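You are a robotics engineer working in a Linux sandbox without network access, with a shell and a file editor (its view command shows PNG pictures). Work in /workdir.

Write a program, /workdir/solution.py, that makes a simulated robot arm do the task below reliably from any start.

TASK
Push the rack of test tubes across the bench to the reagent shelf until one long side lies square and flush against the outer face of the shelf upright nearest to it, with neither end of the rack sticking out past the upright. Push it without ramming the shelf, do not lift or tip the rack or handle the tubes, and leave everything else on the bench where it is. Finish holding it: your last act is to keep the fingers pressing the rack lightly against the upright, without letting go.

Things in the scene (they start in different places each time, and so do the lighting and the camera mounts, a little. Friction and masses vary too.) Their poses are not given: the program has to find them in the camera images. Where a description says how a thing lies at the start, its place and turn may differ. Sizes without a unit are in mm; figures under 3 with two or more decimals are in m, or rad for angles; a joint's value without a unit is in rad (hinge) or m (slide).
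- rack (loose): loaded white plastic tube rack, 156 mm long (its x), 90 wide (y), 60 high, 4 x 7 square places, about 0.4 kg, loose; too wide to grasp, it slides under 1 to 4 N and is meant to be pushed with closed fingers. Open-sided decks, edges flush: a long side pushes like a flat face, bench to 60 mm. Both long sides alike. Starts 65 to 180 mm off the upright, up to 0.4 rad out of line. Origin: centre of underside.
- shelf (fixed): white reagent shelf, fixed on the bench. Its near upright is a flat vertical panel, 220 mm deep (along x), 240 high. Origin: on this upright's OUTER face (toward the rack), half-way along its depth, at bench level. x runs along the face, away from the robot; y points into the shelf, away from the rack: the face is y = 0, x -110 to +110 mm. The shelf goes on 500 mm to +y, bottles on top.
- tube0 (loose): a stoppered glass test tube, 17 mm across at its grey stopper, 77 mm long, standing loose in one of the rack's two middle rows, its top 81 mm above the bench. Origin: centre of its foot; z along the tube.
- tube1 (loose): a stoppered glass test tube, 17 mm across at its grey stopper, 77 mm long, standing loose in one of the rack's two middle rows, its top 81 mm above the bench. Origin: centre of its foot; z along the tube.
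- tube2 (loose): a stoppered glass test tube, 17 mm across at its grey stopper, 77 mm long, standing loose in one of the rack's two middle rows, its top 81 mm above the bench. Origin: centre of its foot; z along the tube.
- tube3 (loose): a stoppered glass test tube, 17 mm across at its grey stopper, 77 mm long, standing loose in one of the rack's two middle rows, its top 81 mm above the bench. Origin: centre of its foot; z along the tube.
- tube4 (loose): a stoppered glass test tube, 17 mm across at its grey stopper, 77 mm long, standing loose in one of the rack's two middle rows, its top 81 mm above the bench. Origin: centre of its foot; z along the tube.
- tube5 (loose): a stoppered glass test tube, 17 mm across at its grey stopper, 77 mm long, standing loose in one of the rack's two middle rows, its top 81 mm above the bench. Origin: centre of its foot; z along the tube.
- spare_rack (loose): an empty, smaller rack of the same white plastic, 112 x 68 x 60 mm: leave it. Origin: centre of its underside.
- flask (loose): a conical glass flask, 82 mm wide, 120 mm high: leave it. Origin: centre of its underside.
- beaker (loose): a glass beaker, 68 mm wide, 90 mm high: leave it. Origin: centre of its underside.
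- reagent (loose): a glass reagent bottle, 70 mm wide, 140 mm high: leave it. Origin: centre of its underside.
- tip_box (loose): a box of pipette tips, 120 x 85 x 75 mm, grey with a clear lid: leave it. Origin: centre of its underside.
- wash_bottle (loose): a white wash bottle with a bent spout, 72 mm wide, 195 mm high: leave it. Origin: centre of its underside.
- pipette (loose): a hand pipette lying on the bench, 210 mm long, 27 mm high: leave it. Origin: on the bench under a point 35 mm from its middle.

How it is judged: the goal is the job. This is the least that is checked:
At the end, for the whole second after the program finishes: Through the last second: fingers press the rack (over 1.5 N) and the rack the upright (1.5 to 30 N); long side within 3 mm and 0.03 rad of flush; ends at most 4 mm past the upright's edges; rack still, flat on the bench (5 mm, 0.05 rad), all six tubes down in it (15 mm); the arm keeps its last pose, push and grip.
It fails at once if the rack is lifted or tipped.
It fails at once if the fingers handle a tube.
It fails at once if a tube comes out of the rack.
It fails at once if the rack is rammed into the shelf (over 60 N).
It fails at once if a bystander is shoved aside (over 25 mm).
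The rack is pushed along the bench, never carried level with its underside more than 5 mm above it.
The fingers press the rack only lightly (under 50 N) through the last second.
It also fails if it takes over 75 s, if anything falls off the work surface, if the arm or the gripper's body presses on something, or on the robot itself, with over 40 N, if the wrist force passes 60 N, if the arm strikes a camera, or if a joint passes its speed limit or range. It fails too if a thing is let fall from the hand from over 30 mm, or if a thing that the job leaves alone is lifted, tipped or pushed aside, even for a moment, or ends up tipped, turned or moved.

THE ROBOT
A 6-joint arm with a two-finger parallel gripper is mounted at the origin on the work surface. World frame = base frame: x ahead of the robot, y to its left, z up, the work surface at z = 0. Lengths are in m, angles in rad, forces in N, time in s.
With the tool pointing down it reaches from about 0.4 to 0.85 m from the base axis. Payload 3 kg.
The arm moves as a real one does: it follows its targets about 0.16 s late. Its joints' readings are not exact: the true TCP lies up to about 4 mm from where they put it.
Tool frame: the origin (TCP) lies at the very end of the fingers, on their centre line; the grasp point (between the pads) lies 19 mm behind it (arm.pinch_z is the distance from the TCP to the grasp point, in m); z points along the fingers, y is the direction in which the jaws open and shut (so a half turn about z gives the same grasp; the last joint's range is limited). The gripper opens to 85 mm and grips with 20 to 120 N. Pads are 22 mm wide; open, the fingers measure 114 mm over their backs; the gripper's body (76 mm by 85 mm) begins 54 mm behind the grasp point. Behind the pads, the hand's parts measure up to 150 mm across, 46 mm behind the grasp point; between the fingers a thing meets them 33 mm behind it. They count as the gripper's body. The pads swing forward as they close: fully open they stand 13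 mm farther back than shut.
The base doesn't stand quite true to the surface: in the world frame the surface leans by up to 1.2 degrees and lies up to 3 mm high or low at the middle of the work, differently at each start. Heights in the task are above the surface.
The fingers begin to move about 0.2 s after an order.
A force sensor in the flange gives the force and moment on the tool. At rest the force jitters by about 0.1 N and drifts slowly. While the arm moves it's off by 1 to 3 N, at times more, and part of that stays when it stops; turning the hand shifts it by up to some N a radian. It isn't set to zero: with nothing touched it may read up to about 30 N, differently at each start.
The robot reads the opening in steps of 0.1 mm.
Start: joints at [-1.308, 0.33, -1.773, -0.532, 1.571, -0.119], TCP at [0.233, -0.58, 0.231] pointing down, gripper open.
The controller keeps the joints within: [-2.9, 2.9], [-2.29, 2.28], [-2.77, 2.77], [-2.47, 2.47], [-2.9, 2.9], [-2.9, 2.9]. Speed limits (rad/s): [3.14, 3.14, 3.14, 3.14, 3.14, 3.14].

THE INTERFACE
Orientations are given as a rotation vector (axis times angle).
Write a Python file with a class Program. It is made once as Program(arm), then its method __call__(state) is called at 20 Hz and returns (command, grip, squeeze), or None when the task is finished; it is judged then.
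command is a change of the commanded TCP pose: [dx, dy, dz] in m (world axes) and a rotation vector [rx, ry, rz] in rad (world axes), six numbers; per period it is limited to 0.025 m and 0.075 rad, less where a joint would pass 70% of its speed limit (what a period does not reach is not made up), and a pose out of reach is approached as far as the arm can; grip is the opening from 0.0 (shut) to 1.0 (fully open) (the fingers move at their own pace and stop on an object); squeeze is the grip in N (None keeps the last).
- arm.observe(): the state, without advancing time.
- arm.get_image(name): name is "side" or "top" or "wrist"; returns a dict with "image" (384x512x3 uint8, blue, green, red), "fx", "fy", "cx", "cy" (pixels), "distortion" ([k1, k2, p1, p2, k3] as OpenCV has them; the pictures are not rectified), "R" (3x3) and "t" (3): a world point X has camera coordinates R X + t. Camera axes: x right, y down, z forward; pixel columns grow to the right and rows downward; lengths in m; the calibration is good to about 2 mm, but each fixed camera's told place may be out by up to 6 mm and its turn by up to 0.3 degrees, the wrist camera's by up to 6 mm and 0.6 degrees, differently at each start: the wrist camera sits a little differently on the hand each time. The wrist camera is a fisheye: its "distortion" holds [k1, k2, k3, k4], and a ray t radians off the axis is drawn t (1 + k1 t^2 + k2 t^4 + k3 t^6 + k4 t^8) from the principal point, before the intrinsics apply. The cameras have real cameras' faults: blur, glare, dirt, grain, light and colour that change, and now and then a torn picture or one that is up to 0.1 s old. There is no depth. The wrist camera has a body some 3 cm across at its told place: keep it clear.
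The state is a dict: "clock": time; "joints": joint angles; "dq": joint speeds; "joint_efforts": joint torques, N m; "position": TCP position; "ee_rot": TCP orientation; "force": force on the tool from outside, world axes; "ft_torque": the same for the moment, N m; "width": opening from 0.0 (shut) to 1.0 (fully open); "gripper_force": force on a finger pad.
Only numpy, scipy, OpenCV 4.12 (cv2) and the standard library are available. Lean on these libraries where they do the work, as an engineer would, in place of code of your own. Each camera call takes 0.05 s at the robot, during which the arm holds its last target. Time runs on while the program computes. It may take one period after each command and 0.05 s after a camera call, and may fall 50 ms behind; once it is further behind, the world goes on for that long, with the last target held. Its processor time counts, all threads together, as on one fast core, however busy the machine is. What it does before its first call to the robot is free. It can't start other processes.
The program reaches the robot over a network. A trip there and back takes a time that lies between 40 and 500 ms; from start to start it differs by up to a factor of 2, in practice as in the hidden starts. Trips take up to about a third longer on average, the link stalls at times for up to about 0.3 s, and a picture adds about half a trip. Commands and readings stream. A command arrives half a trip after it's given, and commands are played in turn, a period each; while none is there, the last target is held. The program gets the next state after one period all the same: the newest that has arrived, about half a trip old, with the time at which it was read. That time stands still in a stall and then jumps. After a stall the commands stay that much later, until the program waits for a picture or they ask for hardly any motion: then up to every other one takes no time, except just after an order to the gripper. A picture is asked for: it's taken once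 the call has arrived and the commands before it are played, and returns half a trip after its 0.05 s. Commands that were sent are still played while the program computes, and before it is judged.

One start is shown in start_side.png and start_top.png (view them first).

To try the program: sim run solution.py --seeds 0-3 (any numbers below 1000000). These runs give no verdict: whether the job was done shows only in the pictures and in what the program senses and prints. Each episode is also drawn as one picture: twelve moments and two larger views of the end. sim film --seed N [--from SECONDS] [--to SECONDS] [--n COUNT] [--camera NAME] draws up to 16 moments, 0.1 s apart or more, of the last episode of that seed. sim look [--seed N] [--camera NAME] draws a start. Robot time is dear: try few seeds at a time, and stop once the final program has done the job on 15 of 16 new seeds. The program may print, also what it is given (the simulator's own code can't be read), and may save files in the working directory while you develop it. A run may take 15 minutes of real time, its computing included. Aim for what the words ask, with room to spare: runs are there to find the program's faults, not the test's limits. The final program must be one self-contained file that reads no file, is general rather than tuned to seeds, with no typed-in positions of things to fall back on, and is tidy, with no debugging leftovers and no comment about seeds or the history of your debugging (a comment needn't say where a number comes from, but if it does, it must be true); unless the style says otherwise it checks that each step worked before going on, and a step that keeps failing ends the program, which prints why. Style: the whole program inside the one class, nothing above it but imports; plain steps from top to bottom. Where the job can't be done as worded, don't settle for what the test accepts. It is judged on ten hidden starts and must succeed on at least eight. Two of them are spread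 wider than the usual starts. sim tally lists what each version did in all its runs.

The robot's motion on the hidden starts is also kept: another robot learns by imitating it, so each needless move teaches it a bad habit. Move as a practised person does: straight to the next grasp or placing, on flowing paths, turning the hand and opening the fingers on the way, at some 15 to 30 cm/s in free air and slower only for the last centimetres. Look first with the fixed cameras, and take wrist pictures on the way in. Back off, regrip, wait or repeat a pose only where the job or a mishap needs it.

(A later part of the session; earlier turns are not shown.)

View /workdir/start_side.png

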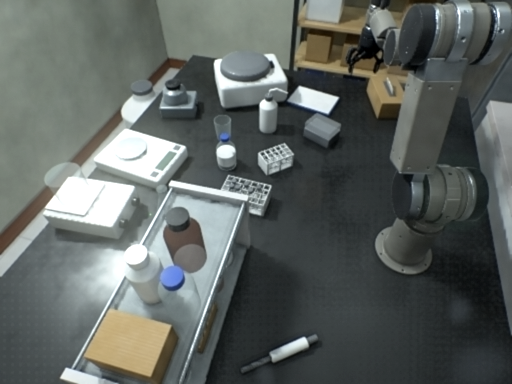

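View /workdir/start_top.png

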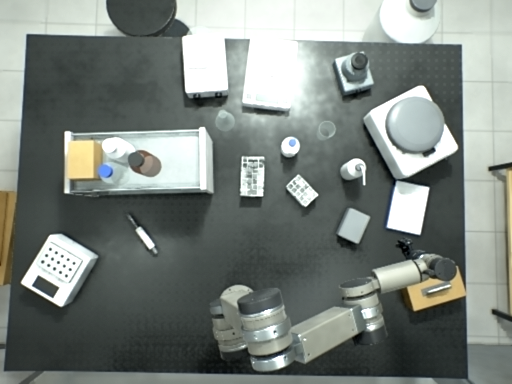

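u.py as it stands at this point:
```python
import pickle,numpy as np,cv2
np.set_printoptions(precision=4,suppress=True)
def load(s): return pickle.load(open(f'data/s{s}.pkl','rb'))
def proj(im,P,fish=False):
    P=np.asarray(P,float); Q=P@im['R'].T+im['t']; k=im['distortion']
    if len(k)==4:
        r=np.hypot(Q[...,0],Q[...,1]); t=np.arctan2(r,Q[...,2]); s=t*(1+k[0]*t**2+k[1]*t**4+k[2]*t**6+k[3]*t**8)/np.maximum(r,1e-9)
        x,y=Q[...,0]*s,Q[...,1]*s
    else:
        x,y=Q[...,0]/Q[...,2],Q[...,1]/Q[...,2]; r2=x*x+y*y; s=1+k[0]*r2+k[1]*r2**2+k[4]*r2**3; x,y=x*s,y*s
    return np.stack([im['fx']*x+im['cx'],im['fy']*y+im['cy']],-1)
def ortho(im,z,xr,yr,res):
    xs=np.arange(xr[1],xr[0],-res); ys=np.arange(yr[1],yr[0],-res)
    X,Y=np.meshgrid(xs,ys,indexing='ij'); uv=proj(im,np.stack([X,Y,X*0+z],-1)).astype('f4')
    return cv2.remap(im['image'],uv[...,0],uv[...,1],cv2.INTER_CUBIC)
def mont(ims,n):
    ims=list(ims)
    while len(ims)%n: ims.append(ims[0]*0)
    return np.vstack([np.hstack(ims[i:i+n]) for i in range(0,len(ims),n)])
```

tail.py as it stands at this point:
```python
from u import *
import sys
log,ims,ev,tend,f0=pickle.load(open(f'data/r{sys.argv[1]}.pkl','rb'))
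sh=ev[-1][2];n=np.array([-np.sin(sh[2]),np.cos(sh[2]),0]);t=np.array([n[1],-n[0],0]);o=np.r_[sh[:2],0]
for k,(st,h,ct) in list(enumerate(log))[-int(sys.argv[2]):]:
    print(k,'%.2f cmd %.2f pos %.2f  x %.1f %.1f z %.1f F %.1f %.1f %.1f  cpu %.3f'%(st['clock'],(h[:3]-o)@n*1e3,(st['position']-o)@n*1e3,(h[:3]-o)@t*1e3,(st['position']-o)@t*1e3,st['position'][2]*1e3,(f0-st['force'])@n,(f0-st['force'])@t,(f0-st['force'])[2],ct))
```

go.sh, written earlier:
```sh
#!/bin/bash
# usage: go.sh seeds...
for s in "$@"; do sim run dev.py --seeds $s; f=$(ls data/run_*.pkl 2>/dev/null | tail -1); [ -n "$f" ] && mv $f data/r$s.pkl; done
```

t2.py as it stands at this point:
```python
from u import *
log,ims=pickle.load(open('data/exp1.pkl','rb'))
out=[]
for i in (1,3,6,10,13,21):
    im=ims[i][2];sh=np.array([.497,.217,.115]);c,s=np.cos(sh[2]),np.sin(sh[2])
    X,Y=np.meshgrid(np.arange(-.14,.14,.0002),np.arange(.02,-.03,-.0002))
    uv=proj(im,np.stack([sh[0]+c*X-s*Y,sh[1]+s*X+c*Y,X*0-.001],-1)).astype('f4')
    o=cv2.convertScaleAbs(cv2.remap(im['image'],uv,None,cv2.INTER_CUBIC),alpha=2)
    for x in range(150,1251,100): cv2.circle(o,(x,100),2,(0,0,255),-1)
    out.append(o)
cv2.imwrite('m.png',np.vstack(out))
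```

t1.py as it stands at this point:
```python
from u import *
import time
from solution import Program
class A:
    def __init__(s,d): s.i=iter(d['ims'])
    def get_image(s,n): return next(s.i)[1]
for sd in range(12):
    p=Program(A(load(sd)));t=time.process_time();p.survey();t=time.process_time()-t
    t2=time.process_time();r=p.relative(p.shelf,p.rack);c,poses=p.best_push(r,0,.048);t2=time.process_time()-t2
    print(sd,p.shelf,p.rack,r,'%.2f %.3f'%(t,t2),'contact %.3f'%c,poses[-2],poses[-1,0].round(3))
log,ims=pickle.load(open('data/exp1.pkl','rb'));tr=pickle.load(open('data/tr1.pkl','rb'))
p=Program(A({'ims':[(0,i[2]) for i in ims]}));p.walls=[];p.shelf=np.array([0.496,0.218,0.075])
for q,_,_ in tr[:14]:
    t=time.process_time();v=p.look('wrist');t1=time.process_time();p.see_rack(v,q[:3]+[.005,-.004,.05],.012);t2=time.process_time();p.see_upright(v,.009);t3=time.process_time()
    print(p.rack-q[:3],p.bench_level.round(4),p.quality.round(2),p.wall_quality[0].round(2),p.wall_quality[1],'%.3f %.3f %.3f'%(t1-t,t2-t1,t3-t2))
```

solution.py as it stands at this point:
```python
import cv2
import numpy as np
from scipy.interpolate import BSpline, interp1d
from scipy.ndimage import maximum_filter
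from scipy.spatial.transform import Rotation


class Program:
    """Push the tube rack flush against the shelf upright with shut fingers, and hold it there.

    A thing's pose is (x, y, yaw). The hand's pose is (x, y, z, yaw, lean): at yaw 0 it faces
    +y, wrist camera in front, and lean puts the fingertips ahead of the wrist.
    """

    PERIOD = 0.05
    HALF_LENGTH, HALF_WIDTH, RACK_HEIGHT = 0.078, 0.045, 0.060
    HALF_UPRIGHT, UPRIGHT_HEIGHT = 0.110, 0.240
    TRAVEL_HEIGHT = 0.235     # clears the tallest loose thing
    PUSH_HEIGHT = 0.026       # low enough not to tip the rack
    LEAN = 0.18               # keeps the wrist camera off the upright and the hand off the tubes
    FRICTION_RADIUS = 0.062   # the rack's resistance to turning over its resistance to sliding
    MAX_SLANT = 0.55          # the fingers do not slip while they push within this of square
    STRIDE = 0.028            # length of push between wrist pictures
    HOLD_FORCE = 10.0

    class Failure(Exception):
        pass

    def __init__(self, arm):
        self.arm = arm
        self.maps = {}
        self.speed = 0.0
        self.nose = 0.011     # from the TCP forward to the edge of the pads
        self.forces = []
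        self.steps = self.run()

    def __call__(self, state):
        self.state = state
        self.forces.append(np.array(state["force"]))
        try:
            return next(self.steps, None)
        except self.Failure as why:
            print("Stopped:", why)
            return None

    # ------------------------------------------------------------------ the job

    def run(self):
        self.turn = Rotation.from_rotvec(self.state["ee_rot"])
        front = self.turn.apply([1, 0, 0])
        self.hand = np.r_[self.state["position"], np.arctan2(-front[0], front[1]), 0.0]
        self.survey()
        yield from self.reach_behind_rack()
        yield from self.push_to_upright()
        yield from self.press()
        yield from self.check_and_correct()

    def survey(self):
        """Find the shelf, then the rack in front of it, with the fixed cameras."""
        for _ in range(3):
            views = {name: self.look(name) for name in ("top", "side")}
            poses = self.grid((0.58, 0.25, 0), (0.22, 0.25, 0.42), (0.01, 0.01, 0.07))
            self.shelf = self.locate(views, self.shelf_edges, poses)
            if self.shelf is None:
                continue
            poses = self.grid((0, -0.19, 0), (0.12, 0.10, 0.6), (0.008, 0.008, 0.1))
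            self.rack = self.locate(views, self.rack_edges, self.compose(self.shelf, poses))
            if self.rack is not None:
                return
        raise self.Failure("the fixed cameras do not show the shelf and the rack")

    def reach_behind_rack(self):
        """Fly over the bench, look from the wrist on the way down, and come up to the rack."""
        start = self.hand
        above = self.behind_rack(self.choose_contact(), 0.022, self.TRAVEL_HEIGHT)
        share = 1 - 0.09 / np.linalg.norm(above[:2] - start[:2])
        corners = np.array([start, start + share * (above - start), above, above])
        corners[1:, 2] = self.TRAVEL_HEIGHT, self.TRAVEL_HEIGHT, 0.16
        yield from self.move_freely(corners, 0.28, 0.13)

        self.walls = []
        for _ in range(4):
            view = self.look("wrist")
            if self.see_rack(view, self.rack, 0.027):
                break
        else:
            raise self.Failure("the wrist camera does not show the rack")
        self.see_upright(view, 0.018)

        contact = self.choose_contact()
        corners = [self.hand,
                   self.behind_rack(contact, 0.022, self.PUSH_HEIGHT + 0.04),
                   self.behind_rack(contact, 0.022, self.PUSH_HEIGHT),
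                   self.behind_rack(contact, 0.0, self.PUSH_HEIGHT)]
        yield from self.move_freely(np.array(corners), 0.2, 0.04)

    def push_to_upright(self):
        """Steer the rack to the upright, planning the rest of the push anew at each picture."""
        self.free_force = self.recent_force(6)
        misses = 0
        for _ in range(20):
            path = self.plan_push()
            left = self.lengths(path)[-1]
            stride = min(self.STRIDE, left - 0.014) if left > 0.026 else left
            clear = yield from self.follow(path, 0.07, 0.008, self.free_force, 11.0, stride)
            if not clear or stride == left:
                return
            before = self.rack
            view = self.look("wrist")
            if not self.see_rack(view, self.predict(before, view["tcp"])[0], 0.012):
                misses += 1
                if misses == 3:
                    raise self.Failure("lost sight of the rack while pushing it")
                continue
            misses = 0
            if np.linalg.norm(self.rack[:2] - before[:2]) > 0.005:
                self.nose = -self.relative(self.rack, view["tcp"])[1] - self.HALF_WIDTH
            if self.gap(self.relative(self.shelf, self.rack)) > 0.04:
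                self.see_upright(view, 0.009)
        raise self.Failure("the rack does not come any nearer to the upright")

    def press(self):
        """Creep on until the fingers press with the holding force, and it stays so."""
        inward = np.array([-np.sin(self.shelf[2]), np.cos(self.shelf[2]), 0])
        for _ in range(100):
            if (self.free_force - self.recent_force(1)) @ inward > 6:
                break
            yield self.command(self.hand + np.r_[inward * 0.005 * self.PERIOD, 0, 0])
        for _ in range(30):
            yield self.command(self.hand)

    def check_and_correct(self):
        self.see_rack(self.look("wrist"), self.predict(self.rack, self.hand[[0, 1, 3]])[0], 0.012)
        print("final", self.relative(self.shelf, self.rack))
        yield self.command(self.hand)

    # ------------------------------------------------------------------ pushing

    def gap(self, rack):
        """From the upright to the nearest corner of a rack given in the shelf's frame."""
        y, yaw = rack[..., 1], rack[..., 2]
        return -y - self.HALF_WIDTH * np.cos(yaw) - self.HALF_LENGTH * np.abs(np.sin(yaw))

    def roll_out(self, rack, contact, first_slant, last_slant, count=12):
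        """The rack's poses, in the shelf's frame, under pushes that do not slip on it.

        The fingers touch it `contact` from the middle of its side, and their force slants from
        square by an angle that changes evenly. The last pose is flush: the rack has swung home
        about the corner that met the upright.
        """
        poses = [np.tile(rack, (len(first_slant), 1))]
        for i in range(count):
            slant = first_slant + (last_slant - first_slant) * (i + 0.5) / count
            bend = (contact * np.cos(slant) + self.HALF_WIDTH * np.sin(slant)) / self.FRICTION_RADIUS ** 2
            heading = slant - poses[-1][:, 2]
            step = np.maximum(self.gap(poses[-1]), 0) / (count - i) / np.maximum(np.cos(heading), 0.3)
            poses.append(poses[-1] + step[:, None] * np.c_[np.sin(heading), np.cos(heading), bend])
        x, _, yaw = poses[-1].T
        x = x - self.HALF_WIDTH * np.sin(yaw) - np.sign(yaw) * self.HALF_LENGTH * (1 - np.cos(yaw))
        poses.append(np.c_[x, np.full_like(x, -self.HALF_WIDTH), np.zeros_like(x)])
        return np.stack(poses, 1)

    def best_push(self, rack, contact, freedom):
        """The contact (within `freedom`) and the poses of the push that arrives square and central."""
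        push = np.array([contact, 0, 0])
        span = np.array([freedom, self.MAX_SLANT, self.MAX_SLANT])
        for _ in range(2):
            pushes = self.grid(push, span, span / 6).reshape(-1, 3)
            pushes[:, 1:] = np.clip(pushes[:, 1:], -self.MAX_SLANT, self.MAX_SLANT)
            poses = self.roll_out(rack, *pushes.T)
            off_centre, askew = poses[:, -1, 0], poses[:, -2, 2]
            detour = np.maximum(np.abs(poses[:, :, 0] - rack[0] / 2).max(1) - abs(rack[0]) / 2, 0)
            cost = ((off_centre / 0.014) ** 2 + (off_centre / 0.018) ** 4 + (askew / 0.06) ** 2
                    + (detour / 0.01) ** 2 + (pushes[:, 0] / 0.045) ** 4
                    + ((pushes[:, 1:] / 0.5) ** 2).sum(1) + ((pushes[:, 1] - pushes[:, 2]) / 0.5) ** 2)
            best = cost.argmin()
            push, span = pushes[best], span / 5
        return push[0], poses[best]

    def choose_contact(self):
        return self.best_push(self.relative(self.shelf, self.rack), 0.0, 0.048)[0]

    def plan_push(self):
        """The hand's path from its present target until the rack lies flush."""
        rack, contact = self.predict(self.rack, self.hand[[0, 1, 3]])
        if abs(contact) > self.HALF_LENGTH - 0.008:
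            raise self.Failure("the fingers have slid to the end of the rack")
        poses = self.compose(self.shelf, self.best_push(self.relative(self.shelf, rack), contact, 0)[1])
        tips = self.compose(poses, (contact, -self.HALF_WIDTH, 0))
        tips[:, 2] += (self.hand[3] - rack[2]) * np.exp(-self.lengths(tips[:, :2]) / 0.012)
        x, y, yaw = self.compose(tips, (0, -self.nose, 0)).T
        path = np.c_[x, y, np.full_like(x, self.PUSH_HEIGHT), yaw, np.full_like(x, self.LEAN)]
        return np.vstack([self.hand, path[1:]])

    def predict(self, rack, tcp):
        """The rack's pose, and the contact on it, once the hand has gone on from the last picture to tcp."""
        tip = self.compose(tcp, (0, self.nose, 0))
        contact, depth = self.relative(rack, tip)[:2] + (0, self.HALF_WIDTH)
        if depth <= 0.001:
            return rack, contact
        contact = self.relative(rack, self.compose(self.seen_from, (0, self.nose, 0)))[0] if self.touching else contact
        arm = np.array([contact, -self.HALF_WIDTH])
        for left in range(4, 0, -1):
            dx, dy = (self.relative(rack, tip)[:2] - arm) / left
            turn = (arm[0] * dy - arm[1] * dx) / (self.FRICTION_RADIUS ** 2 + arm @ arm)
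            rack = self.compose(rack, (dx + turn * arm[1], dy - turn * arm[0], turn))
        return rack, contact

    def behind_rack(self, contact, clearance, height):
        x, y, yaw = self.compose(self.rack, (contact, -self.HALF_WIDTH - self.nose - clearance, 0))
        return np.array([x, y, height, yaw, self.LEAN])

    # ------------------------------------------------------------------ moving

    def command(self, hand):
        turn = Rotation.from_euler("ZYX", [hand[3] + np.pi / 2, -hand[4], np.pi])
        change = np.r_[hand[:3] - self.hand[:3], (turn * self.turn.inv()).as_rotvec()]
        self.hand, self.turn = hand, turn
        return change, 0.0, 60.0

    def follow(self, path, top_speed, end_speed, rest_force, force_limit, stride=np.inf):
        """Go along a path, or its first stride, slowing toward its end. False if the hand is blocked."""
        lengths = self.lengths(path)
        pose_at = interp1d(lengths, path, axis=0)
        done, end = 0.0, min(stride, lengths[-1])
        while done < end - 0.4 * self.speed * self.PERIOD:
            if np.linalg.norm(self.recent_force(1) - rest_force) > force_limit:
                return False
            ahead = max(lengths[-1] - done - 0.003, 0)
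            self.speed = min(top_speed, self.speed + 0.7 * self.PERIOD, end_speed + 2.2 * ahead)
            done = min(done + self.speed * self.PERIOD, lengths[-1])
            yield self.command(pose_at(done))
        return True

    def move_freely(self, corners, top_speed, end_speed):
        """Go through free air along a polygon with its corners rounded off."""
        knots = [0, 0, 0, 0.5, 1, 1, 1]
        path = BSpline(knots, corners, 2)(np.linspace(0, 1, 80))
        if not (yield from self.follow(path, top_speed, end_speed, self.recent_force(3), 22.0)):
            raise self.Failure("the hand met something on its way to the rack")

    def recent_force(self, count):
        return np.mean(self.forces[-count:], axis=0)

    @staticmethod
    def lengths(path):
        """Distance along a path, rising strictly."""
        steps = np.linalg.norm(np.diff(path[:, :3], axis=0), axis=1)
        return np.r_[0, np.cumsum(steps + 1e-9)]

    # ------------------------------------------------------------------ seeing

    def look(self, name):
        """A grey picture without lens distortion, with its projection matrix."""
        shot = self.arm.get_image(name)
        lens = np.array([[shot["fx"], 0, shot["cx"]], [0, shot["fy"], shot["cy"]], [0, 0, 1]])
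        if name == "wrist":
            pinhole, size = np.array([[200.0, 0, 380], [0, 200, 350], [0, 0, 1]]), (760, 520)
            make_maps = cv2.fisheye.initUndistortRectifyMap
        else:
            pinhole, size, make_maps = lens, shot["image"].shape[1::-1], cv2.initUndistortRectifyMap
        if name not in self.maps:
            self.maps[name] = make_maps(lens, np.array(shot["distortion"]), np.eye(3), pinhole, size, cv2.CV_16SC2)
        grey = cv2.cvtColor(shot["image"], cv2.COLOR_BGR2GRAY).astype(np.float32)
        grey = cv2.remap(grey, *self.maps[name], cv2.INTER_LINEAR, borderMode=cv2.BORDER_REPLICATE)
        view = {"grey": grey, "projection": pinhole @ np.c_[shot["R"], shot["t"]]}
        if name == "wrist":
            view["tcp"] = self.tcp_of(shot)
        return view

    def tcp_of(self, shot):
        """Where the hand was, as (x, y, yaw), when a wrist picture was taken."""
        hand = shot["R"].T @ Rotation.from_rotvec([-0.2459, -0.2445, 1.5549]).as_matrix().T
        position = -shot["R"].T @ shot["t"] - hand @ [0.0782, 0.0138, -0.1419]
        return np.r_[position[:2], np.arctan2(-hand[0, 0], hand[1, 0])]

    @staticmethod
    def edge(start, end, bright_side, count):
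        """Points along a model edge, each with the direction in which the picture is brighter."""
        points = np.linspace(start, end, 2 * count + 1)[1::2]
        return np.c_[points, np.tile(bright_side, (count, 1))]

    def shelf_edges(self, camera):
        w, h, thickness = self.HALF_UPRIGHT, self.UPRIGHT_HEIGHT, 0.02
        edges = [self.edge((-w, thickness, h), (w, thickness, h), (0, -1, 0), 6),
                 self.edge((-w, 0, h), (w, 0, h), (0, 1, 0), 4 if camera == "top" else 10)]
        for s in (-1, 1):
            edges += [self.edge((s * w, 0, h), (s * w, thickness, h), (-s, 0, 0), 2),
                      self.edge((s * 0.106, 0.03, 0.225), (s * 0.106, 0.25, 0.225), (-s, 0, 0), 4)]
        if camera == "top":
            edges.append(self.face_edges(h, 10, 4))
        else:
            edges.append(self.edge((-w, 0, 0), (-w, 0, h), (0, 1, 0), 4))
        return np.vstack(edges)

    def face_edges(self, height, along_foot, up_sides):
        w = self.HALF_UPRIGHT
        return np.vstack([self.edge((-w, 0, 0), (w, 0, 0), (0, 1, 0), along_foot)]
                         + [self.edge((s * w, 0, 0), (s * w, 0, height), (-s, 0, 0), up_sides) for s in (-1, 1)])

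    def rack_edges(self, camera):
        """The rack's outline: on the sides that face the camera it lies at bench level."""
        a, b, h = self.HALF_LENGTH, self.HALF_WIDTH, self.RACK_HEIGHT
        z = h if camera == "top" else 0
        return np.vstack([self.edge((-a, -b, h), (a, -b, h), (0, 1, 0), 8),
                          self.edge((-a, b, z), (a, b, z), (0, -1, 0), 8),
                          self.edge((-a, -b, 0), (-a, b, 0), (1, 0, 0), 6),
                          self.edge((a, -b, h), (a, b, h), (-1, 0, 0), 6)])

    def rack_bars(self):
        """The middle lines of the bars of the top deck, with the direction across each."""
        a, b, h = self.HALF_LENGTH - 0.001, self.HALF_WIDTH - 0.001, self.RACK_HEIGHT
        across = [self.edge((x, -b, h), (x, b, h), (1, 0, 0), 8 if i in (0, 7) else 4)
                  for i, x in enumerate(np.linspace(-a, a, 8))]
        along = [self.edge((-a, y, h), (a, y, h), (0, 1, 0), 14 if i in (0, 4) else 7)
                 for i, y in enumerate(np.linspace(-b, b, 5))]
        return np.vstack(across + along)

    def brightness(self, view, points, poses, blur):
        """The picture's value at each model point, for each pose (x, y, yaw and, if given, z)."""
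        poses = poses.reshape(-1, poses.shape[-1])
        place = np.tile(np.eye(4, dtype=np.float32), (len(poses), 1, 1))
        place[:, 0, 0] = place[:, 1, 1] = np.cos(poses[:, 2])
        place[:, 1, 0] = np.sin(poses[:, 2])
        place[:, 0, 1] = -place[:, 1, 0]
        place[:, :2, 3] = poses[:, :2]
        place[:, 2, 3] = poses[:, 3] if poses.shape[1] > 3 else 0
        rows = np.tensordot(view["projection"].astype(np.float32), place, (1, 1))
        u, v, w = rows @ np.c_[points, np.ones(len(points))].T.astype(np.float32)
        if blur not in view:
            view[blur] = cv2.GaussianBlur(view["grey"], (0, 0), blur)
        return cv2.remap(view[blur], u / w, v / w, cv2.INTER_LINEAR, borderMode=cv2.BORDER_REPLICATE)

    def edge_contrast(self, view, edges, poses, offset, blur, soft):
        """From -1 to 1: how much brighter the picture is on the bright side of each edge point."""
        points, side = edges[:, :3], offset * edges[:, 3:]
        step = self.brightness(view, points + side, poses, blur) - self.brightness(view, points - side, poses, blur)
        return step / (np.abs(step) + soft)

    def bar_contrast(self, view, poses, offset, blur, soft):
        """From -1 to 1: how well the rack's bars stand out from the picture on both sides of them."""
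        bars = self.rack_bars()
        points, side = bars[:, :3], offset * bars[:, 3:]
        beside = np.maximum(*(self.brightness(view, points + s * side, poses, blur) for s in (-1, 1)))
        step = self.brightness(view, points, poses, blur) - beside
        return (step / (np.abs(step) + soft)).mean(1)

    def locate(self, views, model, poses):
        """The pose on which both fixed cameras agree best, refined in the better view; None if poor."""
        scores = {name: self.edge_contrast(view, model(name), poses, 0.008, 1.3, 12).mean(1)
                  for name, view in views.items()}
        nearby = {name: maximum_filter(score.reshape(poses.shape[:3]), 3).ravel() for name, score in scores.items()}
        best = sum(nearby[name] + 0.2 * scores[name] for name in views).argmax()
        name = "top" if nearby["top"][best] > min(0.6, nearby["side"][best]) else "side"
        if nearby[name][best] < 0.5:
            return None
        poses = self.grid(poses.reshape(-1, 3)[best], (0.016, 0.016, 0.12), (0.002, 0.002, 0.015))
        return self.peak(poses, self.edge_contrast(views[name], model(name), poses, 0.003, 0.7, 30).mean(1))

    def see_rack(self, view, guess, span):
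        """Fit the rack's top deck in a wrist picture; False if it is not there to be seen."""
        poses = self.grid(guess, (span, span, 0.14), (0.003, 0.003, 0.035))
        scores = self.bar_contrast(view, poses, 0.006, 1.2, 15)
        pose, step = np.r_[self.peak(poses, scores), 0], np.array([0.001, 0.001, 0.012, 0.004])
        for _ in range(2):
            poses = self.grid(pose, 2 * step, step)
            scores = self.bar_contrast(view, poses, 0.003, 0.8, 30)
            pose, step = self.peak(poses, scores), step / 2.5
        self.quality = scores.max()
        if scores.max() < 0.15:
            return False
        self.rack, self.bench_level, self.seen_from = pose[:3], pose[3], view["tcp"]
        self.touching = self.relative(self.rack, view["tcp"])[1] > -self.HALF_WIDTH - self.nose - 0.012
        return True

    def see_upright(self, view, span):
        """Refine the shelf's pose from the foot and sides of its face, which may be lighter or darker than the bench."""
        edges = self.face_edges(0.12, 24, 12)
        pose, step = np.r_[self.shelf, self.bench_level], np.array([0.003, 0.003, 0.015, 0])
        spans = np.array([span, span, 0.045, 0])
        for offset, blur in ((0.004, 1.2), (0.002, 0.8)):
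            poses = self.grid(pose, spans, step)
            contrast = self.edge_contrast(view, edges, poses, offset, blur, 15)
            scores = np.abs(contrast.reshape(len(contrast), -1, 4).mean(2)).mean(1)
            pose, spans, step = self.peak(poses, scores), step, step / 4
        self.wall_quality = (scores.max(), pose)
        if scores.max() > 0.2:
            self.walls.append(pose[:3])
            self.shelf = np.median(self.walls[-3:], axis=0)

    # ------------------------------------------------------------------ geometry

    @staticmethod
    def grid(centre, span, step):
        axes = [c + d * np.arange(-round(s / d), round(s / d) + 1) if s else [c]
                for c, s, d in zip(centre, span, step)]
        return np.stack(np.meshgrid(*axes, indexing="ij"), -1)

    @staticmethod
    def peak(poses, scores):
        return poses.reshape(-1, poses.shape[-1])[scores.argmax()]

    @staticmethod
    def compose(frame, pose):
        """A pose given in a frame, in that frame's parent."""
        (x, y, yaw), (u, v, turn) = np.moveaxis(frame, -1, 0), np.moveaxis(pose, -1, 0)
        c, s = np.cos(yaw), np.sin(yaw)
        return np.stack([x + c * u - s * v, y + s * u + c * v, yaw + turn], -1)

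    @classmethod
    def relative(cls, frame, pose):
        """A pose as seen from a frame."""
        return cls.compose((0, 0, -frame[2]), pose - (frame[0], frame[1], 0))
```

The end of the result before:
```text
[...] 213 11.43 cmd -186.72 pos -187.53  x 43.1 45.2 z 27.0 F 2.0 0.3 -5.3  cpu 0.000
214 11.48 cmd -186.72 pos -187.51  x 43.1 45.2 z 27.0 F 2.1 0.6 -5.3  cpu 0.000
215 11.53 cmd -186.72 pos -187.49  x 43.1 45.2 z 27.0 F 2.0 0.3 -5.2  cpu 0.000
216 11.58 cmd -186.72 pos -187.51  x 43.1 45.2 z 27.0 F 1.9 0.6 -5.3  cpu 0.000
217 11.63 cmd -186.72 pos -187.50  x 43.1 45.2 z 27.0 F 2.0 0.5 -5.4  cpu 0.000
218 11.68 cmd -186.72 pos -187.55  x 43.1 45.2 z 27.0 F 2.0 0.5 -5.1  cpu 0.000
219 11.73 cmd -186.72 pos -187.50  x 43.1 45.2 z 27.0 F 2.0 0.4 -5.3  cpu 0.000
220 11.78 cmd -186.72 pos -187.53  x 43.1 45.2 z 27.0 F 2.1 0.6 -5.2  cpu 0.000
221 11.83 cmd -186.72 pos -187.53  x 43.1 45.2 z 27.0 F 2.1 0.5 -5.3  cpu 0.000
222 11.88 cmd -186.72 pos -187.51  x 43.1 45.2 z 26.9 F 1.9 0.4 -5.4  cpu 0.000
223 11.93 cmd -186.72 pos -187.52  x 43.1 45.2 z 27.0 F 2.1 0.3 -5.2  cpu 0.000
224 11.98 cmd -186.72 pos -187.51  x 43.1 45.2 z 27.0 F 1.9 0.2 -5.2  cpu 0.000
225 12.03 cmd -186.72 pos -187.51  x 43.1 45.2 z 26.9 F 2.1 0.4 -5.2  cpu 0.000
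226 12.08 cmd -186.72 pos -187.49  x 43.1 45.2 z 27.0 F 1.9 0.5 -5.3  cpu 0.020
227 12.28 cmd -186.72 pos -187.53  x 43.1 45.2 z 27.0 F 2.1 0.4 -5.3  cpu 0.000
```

```bash
cd /workdir; cat > t2.py <<'E'
from u import *
log,ims=pickle.load(open('data/exp1.pkl','rb'));tr=pickle.load(open('data/tr1.pkl','rb'))
out=[]
def side(im,q,y,dz):
    c,s=np.cos(q[2]),np.sin(q[2])
    X,Z=np.meshgrid(np.arange(-.09,.09,.0002),np.arange(.07,-.01,-.0002))
    uv=proj(im,np.stack([q[0]+c*X-s*y,q[1]+s*X+c*y,Z+dz],-1)).astype('f4')
    o=cv2.remap(im['image'],uv,None,cv2.INTER_CUBIC)
    for z in range(0,61,10): cv2.line(o,(0,350-5*z),(50,350-5*z),(0,0,255),1);cv2.putText(o,str(z),(0,348-5*z),0,.5,(0,255,255))
    return o
out.append(side(ims[0][2],tr[0][0],-.045,tr[0][0][3]))
out.append(side(ims[6][2],tr[6][0],.044,tr[6][0][3]))
out.append(side(ims[7][2],tr[7][0],.044,tr[7][0][3]))
out.append(side(ims[11][2],tr[11][0],-.044,tr[11][0][3]))
out.append(side(load(10)['ims'][1][1],[0.592,0.068,0.18],.045,0))
out.append(side(load(1)['ims'][1][1],[0.53,0.116,0.08],.045,0))
cv2.imwrite('m.png',mont(out,2))
E
python3 t2.py
```

View /workdir/m.png

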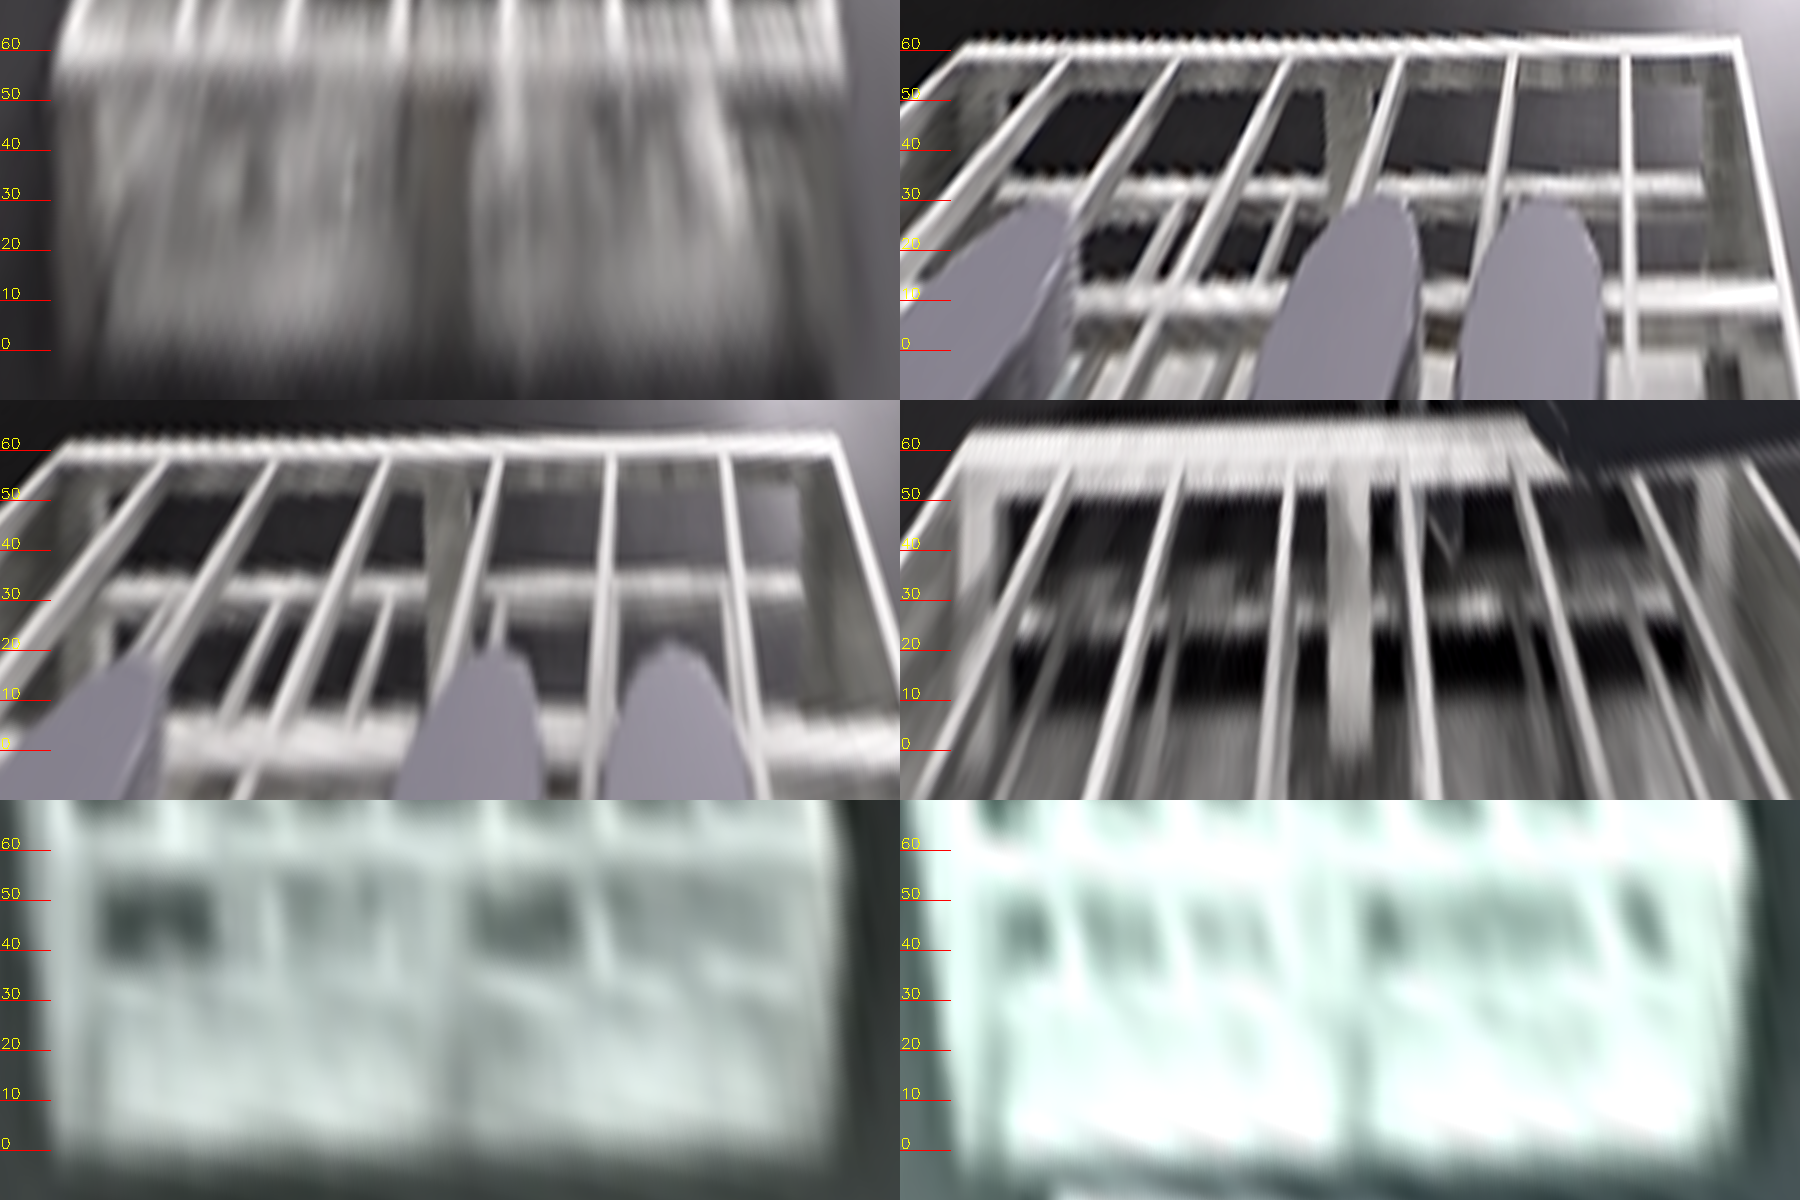

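```bash
cd /workdir; python3 - <<'E'
s=open('solution.py').read()
s=s.replace("PUSH_HEIGHT = 0.026       # low enough not to tip the rack","PUSH_HEIGHT = 0.018       # the pads bear on the middle deck's edge; the tips stay below it")
s=s.replace("self.nose = 0.011 ","self.nose = 0.010 ")
s=s.replace("""        contact = self.choose_contact()
        corners = [self.hand,
                   self.behind_rack(contact, 0.022, self.PUSH_HEIGHT + 0.04),
                   self.behind_rack(contact, 0.022, self.PUSH_HEIGHT),
                   self.behind_rack(contact, 0.0, self.PUSH_HEIGHT)]""","""        contact = self.choose_contact()
        self.height = self.PUSH_HEIGHT + np.clip(self.bench_level, -0.008, 0.008) / 2
        corners = [self.hand,
                   self.behind_rack(contact, 0.026, self.height + 0.04),
                   self.behind_rack(contact, 0.026, self.height),
                   self.behind_rack(contact, 0.010, self.height),
                   self.behind_rack(contact, 0.0, self.height)]""")
s=s.replace("np.full_like(x, self.PUSH_HEIGHT)","np.full_like(x, self.height)")
s=s.replace("knots = [0, 0, 0, 0.5, 1, 1, 1]","knots = np.r_[0, 0, np.linspace(0, 1, len(corners) - 1), 1, 1]")
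open('solution.py','w').write(s)
E
python3 mkdev.py 0; ./go.sh 3; python3 tail.py 3 130 | awk 'NR<105 || NR%4==0'
```

```text
seed 3: ran (11.77 s, 0.12 s of it while the program computed)
  peaks (forces smoothed over 0.04 s; joint_speed as a share of its limit): {'wrist_N': 10.39, 'joint_speed': 0.25}
  printed:
    survey [0.498 0.216 0.085] [ 0.5547 -0.0018 -0.245 ] [ 0.038  -0.2218 -0.33  ]
    2.96 rack True q 0.38 [ 0.0346 -0.2199 -0.3228] innov [-0.0039  0.0007  0.0072] tcp [ 0.0262 -0.0874 -0.0392] dz -0.0024
         wall q 0.55 [ 0.4957  0.2175  0.1263 -0.0024]
    4.69 rack True q 0.53 [ 0.0304 -0.209  -0.3278] innov [ 0.0001 -0.0006 -0.0168] tcp [ 0.0208 -0.0541 -0.0024] dz -0.0016
         wall q 0.39 [ 0.4972  0.2182  0.1187 -0.0016]
    5.22 rack True q 0.51 [ 0.0334 -0.1824 -0.2472] innov [0.0006 0.0001 0.    ] tcp [ 0.0202 -0.0542 -0.0027] dz -0.0016
         wall q 0.42 [ 0.4972  0.2186  0.1187 -0.0016]
    5.77 rack True q 0.52 [ 0.0334 -0.1556 -0.1733] innov [ 0.0006 -0.0004  0.0048] tcp [ 0.0194 -0.0539  0.0005] dz -0.0016
         wall q 0.44 [ 0.495   0.2175  0.1037 -0.0016]
    6.30 rack True q 0.54 [ 0.0318 -0.1285 -0.0997] innov [0.     0.     0.0048] tcp [ 0.0191 -0.054  -0.0072] dz -0.0016
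         wall q 0.47 [ 0.498   0.2175  0.1112 -0.0016]
    6.84 rack True q 0.52 [ 0.0287 -0.1005 -0.0507] innov [ 0.0016 -0.0001  0.    ] tcp [ 0.0176 -0.0539  0.0019] dz 0.0000
         wall q 0.55 [0.4987 0.2167 0.1075 0.    ]
    7.42 rack True q 0.47 [ 0.0199 -0.0707 -0.0132] innov [-0.0004 -0.0004  0.0048] tcp [ 0.0178 -0.0536 -0.0012] dz -0.0016
    10.22 rack True q 0.37 [ 0.0126 -0.0471 -0.0091] innov [ 0.0008 -0.0019 -0.0182] tcp [ 0.018  -0.053   0.0064] dz -0.0016
    final [ 0.0126 -0.0471 -0.0091]
seed 3 drawn, picture: /workdir/pics/film_15_3.png
1 run
49 2.81 cmd -304.96 pos -325.05  x 28.5 10.3 z 223.6 F -1.0 -0.4 -0.0  cpu 0.000
50 2.86 cmd -304.72 pos -318.88  x 28.7 15.7 z 215.2 F -0.8 -0.1 -0.0  cpu 0.000
51 2.91 cmd -304.67 pos -315.38  x 28.8 21.3 z 208.1 F -0.7 -0.4 -0.0  cpu 0.000
52 2.96 cmd -304.82 pos -312.93  x 28.4 25.0 z 200.0 F -0.3 -1.1 -0.3  cpu 0.048
53 3.14 cmd -304.99 pos -308.77  x 28.0 28.4 z 172.1 F -0.5 0.6 0.3  cpu 0.000
54 3.19 cmd -305.16 pos -308.22  x 27.6 28.6 z 168.6 F -0.3 0.4 0.3  cpu 0.000
55 3.24 cmd -305.33 pos -307.71  x 27.3 28.9 z 165.4 F 0.1 0.1 -0.9  cpu 0.000
56 3.29 cmd -305.50 pos -307.34  x 26.9 29.0 z 160.5 F -0.2 0.3 -0.7  cpu 0.000
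57 3.34 cmd -305.66 pos -307.27  x 26.5 28.9 z 153.9 F 0.0 0.6 -0.3  cpu 0.000
58 3.39 cmd -305.82 pos -307.16  x 26.1 28.7 z 145.8 F 0.4 0.7 -0.7  cpu 0.000
59 3.44 cmd -305.97 pos -307.08  x 25.8 28.5 z 136.9 F -0.4 1.0 -0.9  cpu 0.000
60 3.49 cmd -306.12 pos -306.94  x 25.4 28.3 z 127.5 F 0.0 0.2 -1.0  cpu 0.000
61 3.54 cmd -306.26 pos -306.86  x 25.1 28.0 z 117.8 F -1.3 0.8 -0.6  cpu 0.000
62 3.59 cmd -306.37 pos -306.72  x 24.9 27.8 z 107.9 F -0.6 0.2 -0.9  cpu 0.000
63 3.64 cmd -306.44 pos -306.61  x 24.7 27.6 z 98.0 F -0.0 0.0 -1.0  cpu 0.000
64 3.69 cmd -306.49 pos -306.48  x 24.6 27.3 z 88.1 F -0.6 -0.1 -0.7  cpu 0.000
65 3.74 cmd -306.31 pos -306.38  x 24.7 27.1 z 78.2 F -0.7 -0.5 -1.4  cpu 0.000
66 3.79 cmd -305.64 pos -306.27  x 24.9 26.9 z 68.6 F -1.1 -0.3 -0.1  cpu 0.000
67 3.84 cmd -304.22 pos -306.18  x 25.4 26.7 z 59.7 F -0.4 0.3 -0.1  cpu 0.000
68 3.89 cmd -301.54 pos -306.10  x 26.4 26.5 z 51.5 F -0.8 0.1 -0.3  cpu 0.000
69 3.94 cmd -297.93 pos -306.01  x 27.7 26.3 z 44.2 F -1.1 0.1 -0.7  cpu 0.000
70 3.99 cmd -294.61 pos -305.97  x 28.9 26.2 z 37.5 F 0.2 -0.5 -0.4  cpu 0.000
71 4.04 cmd -291.65 pos -305.81  x 29.9 25.9 z 31.5 F 0.4 -0.0 -0.1  cpu 0.000
72 4.09 cmd -289.02 pos -305.09  x 30.9 25.7 z 26.5 F 0.3 0.7 -0.7  cpu 0.000
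73 4.14 cmd -286.68 pos -302.84  x 31.7 25.9 z 22.8 F 0.2 -0.1 0.8  cpu 0.000
74 4.19 cmd -284.60 pos -299.87  x 32.5 26.4 z 20.4 F -0.4 -0.1 0.2  cpu 0.000
75 4.24 cmd -282.72 pos -296.46  x 33.2 27.2 z 18.9 F -0.3 -0.3 0.1  cpu 0.000
76 4.29 cmd -279.27 pos -293.21  x 33.8 27.9 z 17.9 F -0.2 -0.2 -0.4  cpu 0.000
77 4.34 cmd -275.83 pos -290.26  x 34.4 28.6 z 17.2 F 0.4 0.7 -0.0  cpu 0.000
78 4.39 cmd -272.38 pos -287.56  x 35.0 29.2 z 16.7 F 0.0 0.8 -0.3  cpu 0.000
79 4.44 cmd -268.93 pos -285.03  x 35.6 29.8 z 16.5 F -0.3 0.7 -0.3  cpu 0.000
80 4.49 cmd -265.47 pos -282.52  x 36.1 31.1 z 16.7 F -0.3 0.3 -0.7  cpu 0.000
81 4.54 cmd -262.00 pos -279.71  x 36.6 32.2 z 16.8 F 4.8 2.0 0.3  cpu 0.000
82 4.59 cmd -258.53 pos -276.63  x 37.0 33.1 z 17.0 F 0.7 -0.3 -0.1  cpu 0.001
83 4.64 cmd -255.05 pos -273.34  x 37.4 33.9 z 17.0 F -0.4 0.8 0.6  cpu 0.000
84 4.69 cmd -251.67 pos -269.99  x 38.4 34.7 z 17.1 F 0.7 -0.1 0.4  cpu 0.031
85 4.88 cmd -248.29 pos -258.37  x 39.3 36.9 z 17.1 F -0.4 -0.1 0.4  cpu 0.000
86 4.92 cmd -244.91 pos -256.74  x 40.2 37.2 z 17.1 F 0.8 -0.0 0.5  cpu 0.000
87 4.97 cmd -241.50 pos -255.53  x 40.9 37.4 z 17.1 F 0.8 0.8 0.1  cpu 0.000
88 5.03 cmd -238.07 pos -253.89  x 41.6 37.7 z 17.2 F 1.1 0.2 1.0  cpu 0.000
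89 5.08 cmd -234.64 pos -251.84  x 42.3 38.9 z 17.7 F 1.6 -0.9 0.7  cpu 0.000
90 5.12 cmd -231.20 pos -249.23  x 43.0 40.1 z 18.1 F 1.0 -0.3 0.2  cpu 0.000
91 5.17 cmd -227.74 pos -246.12  x 43.5 40.8 z 18.0 F 1.5 0.1 -0.3  cpu 0.000
92 5.22 cmd -224.28 pos -242.78  x 44.0 41.3 z 17.7 F 1.6 0.2 -0.5  cpu 0.025
93 5.42 cmd -220.82 pos -230.65  x 44.5 42.9 z 16.9 F 0.4 -0.1 -0.8  cpu 0.000
94 5.47 cmd -217.35 pos -229.23  x 45.0 43.1 z 16.7 F 0.5 -0.1 -0.8  cpu 0.000
95 5.52 cmd -213.87 pos -228.22  x 45.3 43.2 z 16.7 F 1.1 -0.1 -0.6  cpu 0.000
96 5.57 cmd -210.38 pos -226.78  x 45.7 43.4 z 16.6 F 2.2 -0.1 -1.3  cpu 0.000
97 5.62 cmd -206.89 pos -224.39  x 45.9 43.6 z 16.5 F 1.4 -0.3 -0.5  cpu 0.000
98 5.67 cmd -203.40 pos -221.43  x 46.1 44.0 z 16.4 F 1.2 0.3 -1.4  cpu 0.001
99 5.72 cmd -199.90 pos -218.21  x 46.3 44.3 z 16.2 F 0.5 -0.2 -1.5  cpu 0.000
100 5.77 cmd -196.41 pos -214.78  x 46.4 44.6 z 16.1 F 1.2 0.2 -1.3  cpu 0.032
101 5.95 cmd -192.91 pos -202.90  x 46.6 45.4 z 15.9 F 0.4 -0.3 0.8  cpu 0.000
102 6.00 cmd -189.41 pos -201.21  x 46.6 45.6 z 16.2 F -0.1 0.5 0.7  cpu 0.000
103 6.05 cmd -185.91 pos -200.00  x 46.6 45.8 z 16.5 F 0.8 0.3 0.3  cpu 0.001
104 6.10 cmd -182.41 pos -198.22  x 46.5 45.9 z 16.7 F 1.1 -0.2 0.7  cpu 0.000
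105 6.15 cmd -178.91 pos -195.94  x 46.4 46.1 z 16.9 F 1.1 0.2 0.6  cpu 0.000
106 6.20 cmd -175.42 pos -193.15  x 46.2 46.2 z 17.0 F 1.7 0.2 0.6  cpu 0.000
107 6.25 cmd -171.92 pos -190.06  x 46.0 46.4 z 17.2 F 0.7 0.1 0.3  cpu 0.000
108 6.30 cmd -168.45 pos -186.77  x 45.6 46.7 z 17.4 F 0.9 -0.1 0.3  cpu 0.031
109 6.49 cmd -164.98 pos -174.94  x 45.1 47.3 z 18.1 F 0.5 0.0 0.6  cpu 0.000
110 6.54 cmd -161.51 pos -173.46  x 44.7 47.4 z 18.2 F 0.3 0.1 0.5  cpu 0.000
111 6.59 cmd -158.05 pos -172.52  x 44.1 47.4 z 18.2 F 0.7 -0.3 0.1  cpu 0.000
112 6.64 cmd -154.60 pos -171.10  x 43.5 47.5 z 18.3 F 0.5 -0.1 0.4  cpu 0.000
113 6.69 cmd -151.16 pos -168.90  x 42.9 47.7 z 18.6 F 0.4 0.2 0.7  cpu 0.000
114 6.74 cmd -147.72 pos -166.00  x 42.2 47.1 z 18.4 F 1.2 -0.5 -1.0  cpu 0.000
115 6.79 cmd -144.30 pos -162.67  x 41.5 46.0 z 17.9 F 0.8 -0.4 -0.1  cpu 0.000
116 6.84 cmd -140.87 pos -159.13  x 40.8 44.7 z 17.3 F 0.7 0.1 0.1  cpu 0.030
117 7.03 cmd -137.45 pos -146.99  x 40.1 41.9 z 17.0 F 0.9 -0.1 0.5  cpu 0.000
118 7.08 cmd -134.03 pos -145.47  x 39.3 41.6 z 17.1 F 0.7 -0.3 0.4  cpu 0.000
119 7.13 cmd -130.62 pos -144.52  x 38.6 41.4 z 17.1 F 1.4 -0.6 1.5  cpu 0.000
120 7.17 cmd -127.21 pos -143.38  x 37.8 41.2 z 17.2 F 1.3 -0.1 0.9  cpu 0.000
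121 7.23 cmd -123.96 pos -140.85  x 37.0 40.6 z 17.2 F 1.6 -0.9 1.0  cpu 0.001
122 7.28 cmd -121.07 pos -138.00  x 36.3 40.0 z 17.2 F 1.6 -0.4 0.9  cpu 0.000
123 7.32 cmd -118.50 pos -135.93  x 35.7 39.5 z 17.3 F 0.9 0.2 1.0  cpu 0.000
124 7.32 cmd -116.21 pos -135.93  x 35.1 39.5 z 17.3 F 0.9 0.2 1.0  cpu 0.000
125 7.42 cmd -114.07 pos -128.84  x 34.7 38.0 z 17.3 F 0.4 -0.2 1.0  cpu 0.023
126 7.67 cmd -112.17 pos -118.08  x 34.4 35.4 z 17.4 F 0.5 -0.4 0.0  cpu 0.000
127 7.72 cmd -110.47 pos -117.27  x 34.1 35.2 z 17.4 F 0.9 -0.2 0.4  cpu 0.000
128 7.78 cmd -108.96 pos -116.78  x 33.8 35.0 z 17.3 F 1.4 -0.2 0.8  cpu 0.000
129 7.83 cmd -107.62 pos -115.93  x 33.6 34.9 z 17.4 F 1.5 -0.2 0.3  cpu 0.000
130 7.88 cmd -106.43 pos -114.59  x 33.4 34.6 z 17.4 F 1.3 -0.3 0.1  cpu 0.000
131 7.92 cmd -105.36 pos -113.03  x 33.2 34.4 z 17.4 F 1.2 -0.1 -0.1  cpu 0.000
132 7.97 cmd -104.42 pos -111.47  x 33.0 34.1 z 17.4 F 0.6 -0.2 0.7  cpu 0.000
133 8.03 cmd -103.58 pos -109.97  x 32.8 33.8 z 17.4 F 0.8 -0.0 -0.5  cpu 0.000
134 8.07 cmd -102.83 pos -108.60  x 32.7 33.6 z 17.4 F 1.1 -0.3 0.2  cpu 0.000
135 8.12 cmd -102.17 pos -107.37  x 32.6 33.3 z 17.4 F 1.3 -0.0 0.1  cpu 0.000
136 8.18 cmd -101.57 pos -106.29  x 32.5 33.1 z 17.3 F 1.4 -0.3 0.8  cpu 0.000
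137 8.22 cmd -101.05 pos -105.26  x 32.4 33.0 z 17.3 F 1.0 -0.1 0.7  cpu 0.000
138 8.28 cmd -100.58 pos -104.41  x 32.3 32.8 z 17.4 F 0.6 0.0 0.3  cpu 0.000
139 8.32 cmd -100.16 pos -103.59  x 32.2 32.6 z 17.3 F 1.2 -0.2 0.4  cpu 0.001
140 8.38 cmd -99.77 pos -102.92  x 32.1 32.5 z 17.3 F 1.2 -0.3 0.3  cpu 0.000
141 8.43 cmd -99.57 pos -102.29  x 31.8 32.4 z 17.4 F 1.5 -0.3 0.3  cpu 0.000
142 8.47 cmd -99.38 pos -101.82  x 31.4 32.3 z 17.3 F 1.1 -0.1 0.4  cpu 0.000
143 8.53 cmd -99.19 pos -101.33  x 31.1 32.2 z 17.3 F 2.0 0.5 0.4  cpu 0.000
144 8.57 cmd -99.00 pos -100.89  x 30.7 32.0 z 17.3 F 2.0 0.2 0.4  cpu 0.000
145 8.62 cmd -98.81 pos -100.55  x 30.4 31.9 z 17.3 F 1.6 0.1 0.6  cpu 0.000
146 8.68 cmd -98.62 pos -100.42  x 30.0 31.7 z 17.4 F 4.6 -1.6 2.1  cpu 0.000
147 8.72 cmd -98.62 pos -100.37  x 30.0 31.4 z 17.4 F 6.1 -1.6 2.9  cpu 0.000
148 8.78 cmd -98.62 pos -100.28  x 30.0 31.1 z 17.4 F 7.1 -1.5 3.5  cpu 0.000
149 8.82 cmd -98.62 pos -100.23  x 30.0 30.8 z 17.5 F 8.5 -1.5 3.9  cpu 0.000
150 8.88 cmd -98.62 pos -100.23  x 30.0 30.5 z 17.5 F 9.7 -1.7 3.9  cpu 0.000
151 8.93 cmd -98.62 pos -100.21  x 30.0 30.3 z 17.6 F 9.3 -1.8 3.8  cpu 0.000
152 8.97 cmd -98.62 pos -100.27  x 30.0 30.3 z 17.6 F 8.1 -1.9 3.3  cpu 0.000
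156 9.18 cmd -98.62 pos -100.24  x 30.0 30.1 z 17.6 F 8.2 -1.9 3.7  cpu 0.000
160 9.38 cmd -98.62 pos -100.26  x 30.0 30.1 z 17.6 F 8.2 -2.1 3.9  cpu 0.000
164 9.57 cmd -98.62 pos -100.24  x 30.0 30.1 z 17.6 F 8.2 -2.0 3.8  cpu 0.000
168 9.77 cmd -98.62 pos -100.25  x 30.0 30.1 z 17.6 F 8.3 -2.1 3.6  cpu 0.000
172 9.97 cmd -98.62 pos -100.25  x 30.0 30.1 z 17.6 F 8.1 -1.9 3.9  cpu 0.000
176 10.17 cmd -98.62 pos -100.22  x 30.0 30.1 z 17.6 F 8.3 -2.2 3.8  cpu 0.000
```

View /workdir/pics/film_15_3.png

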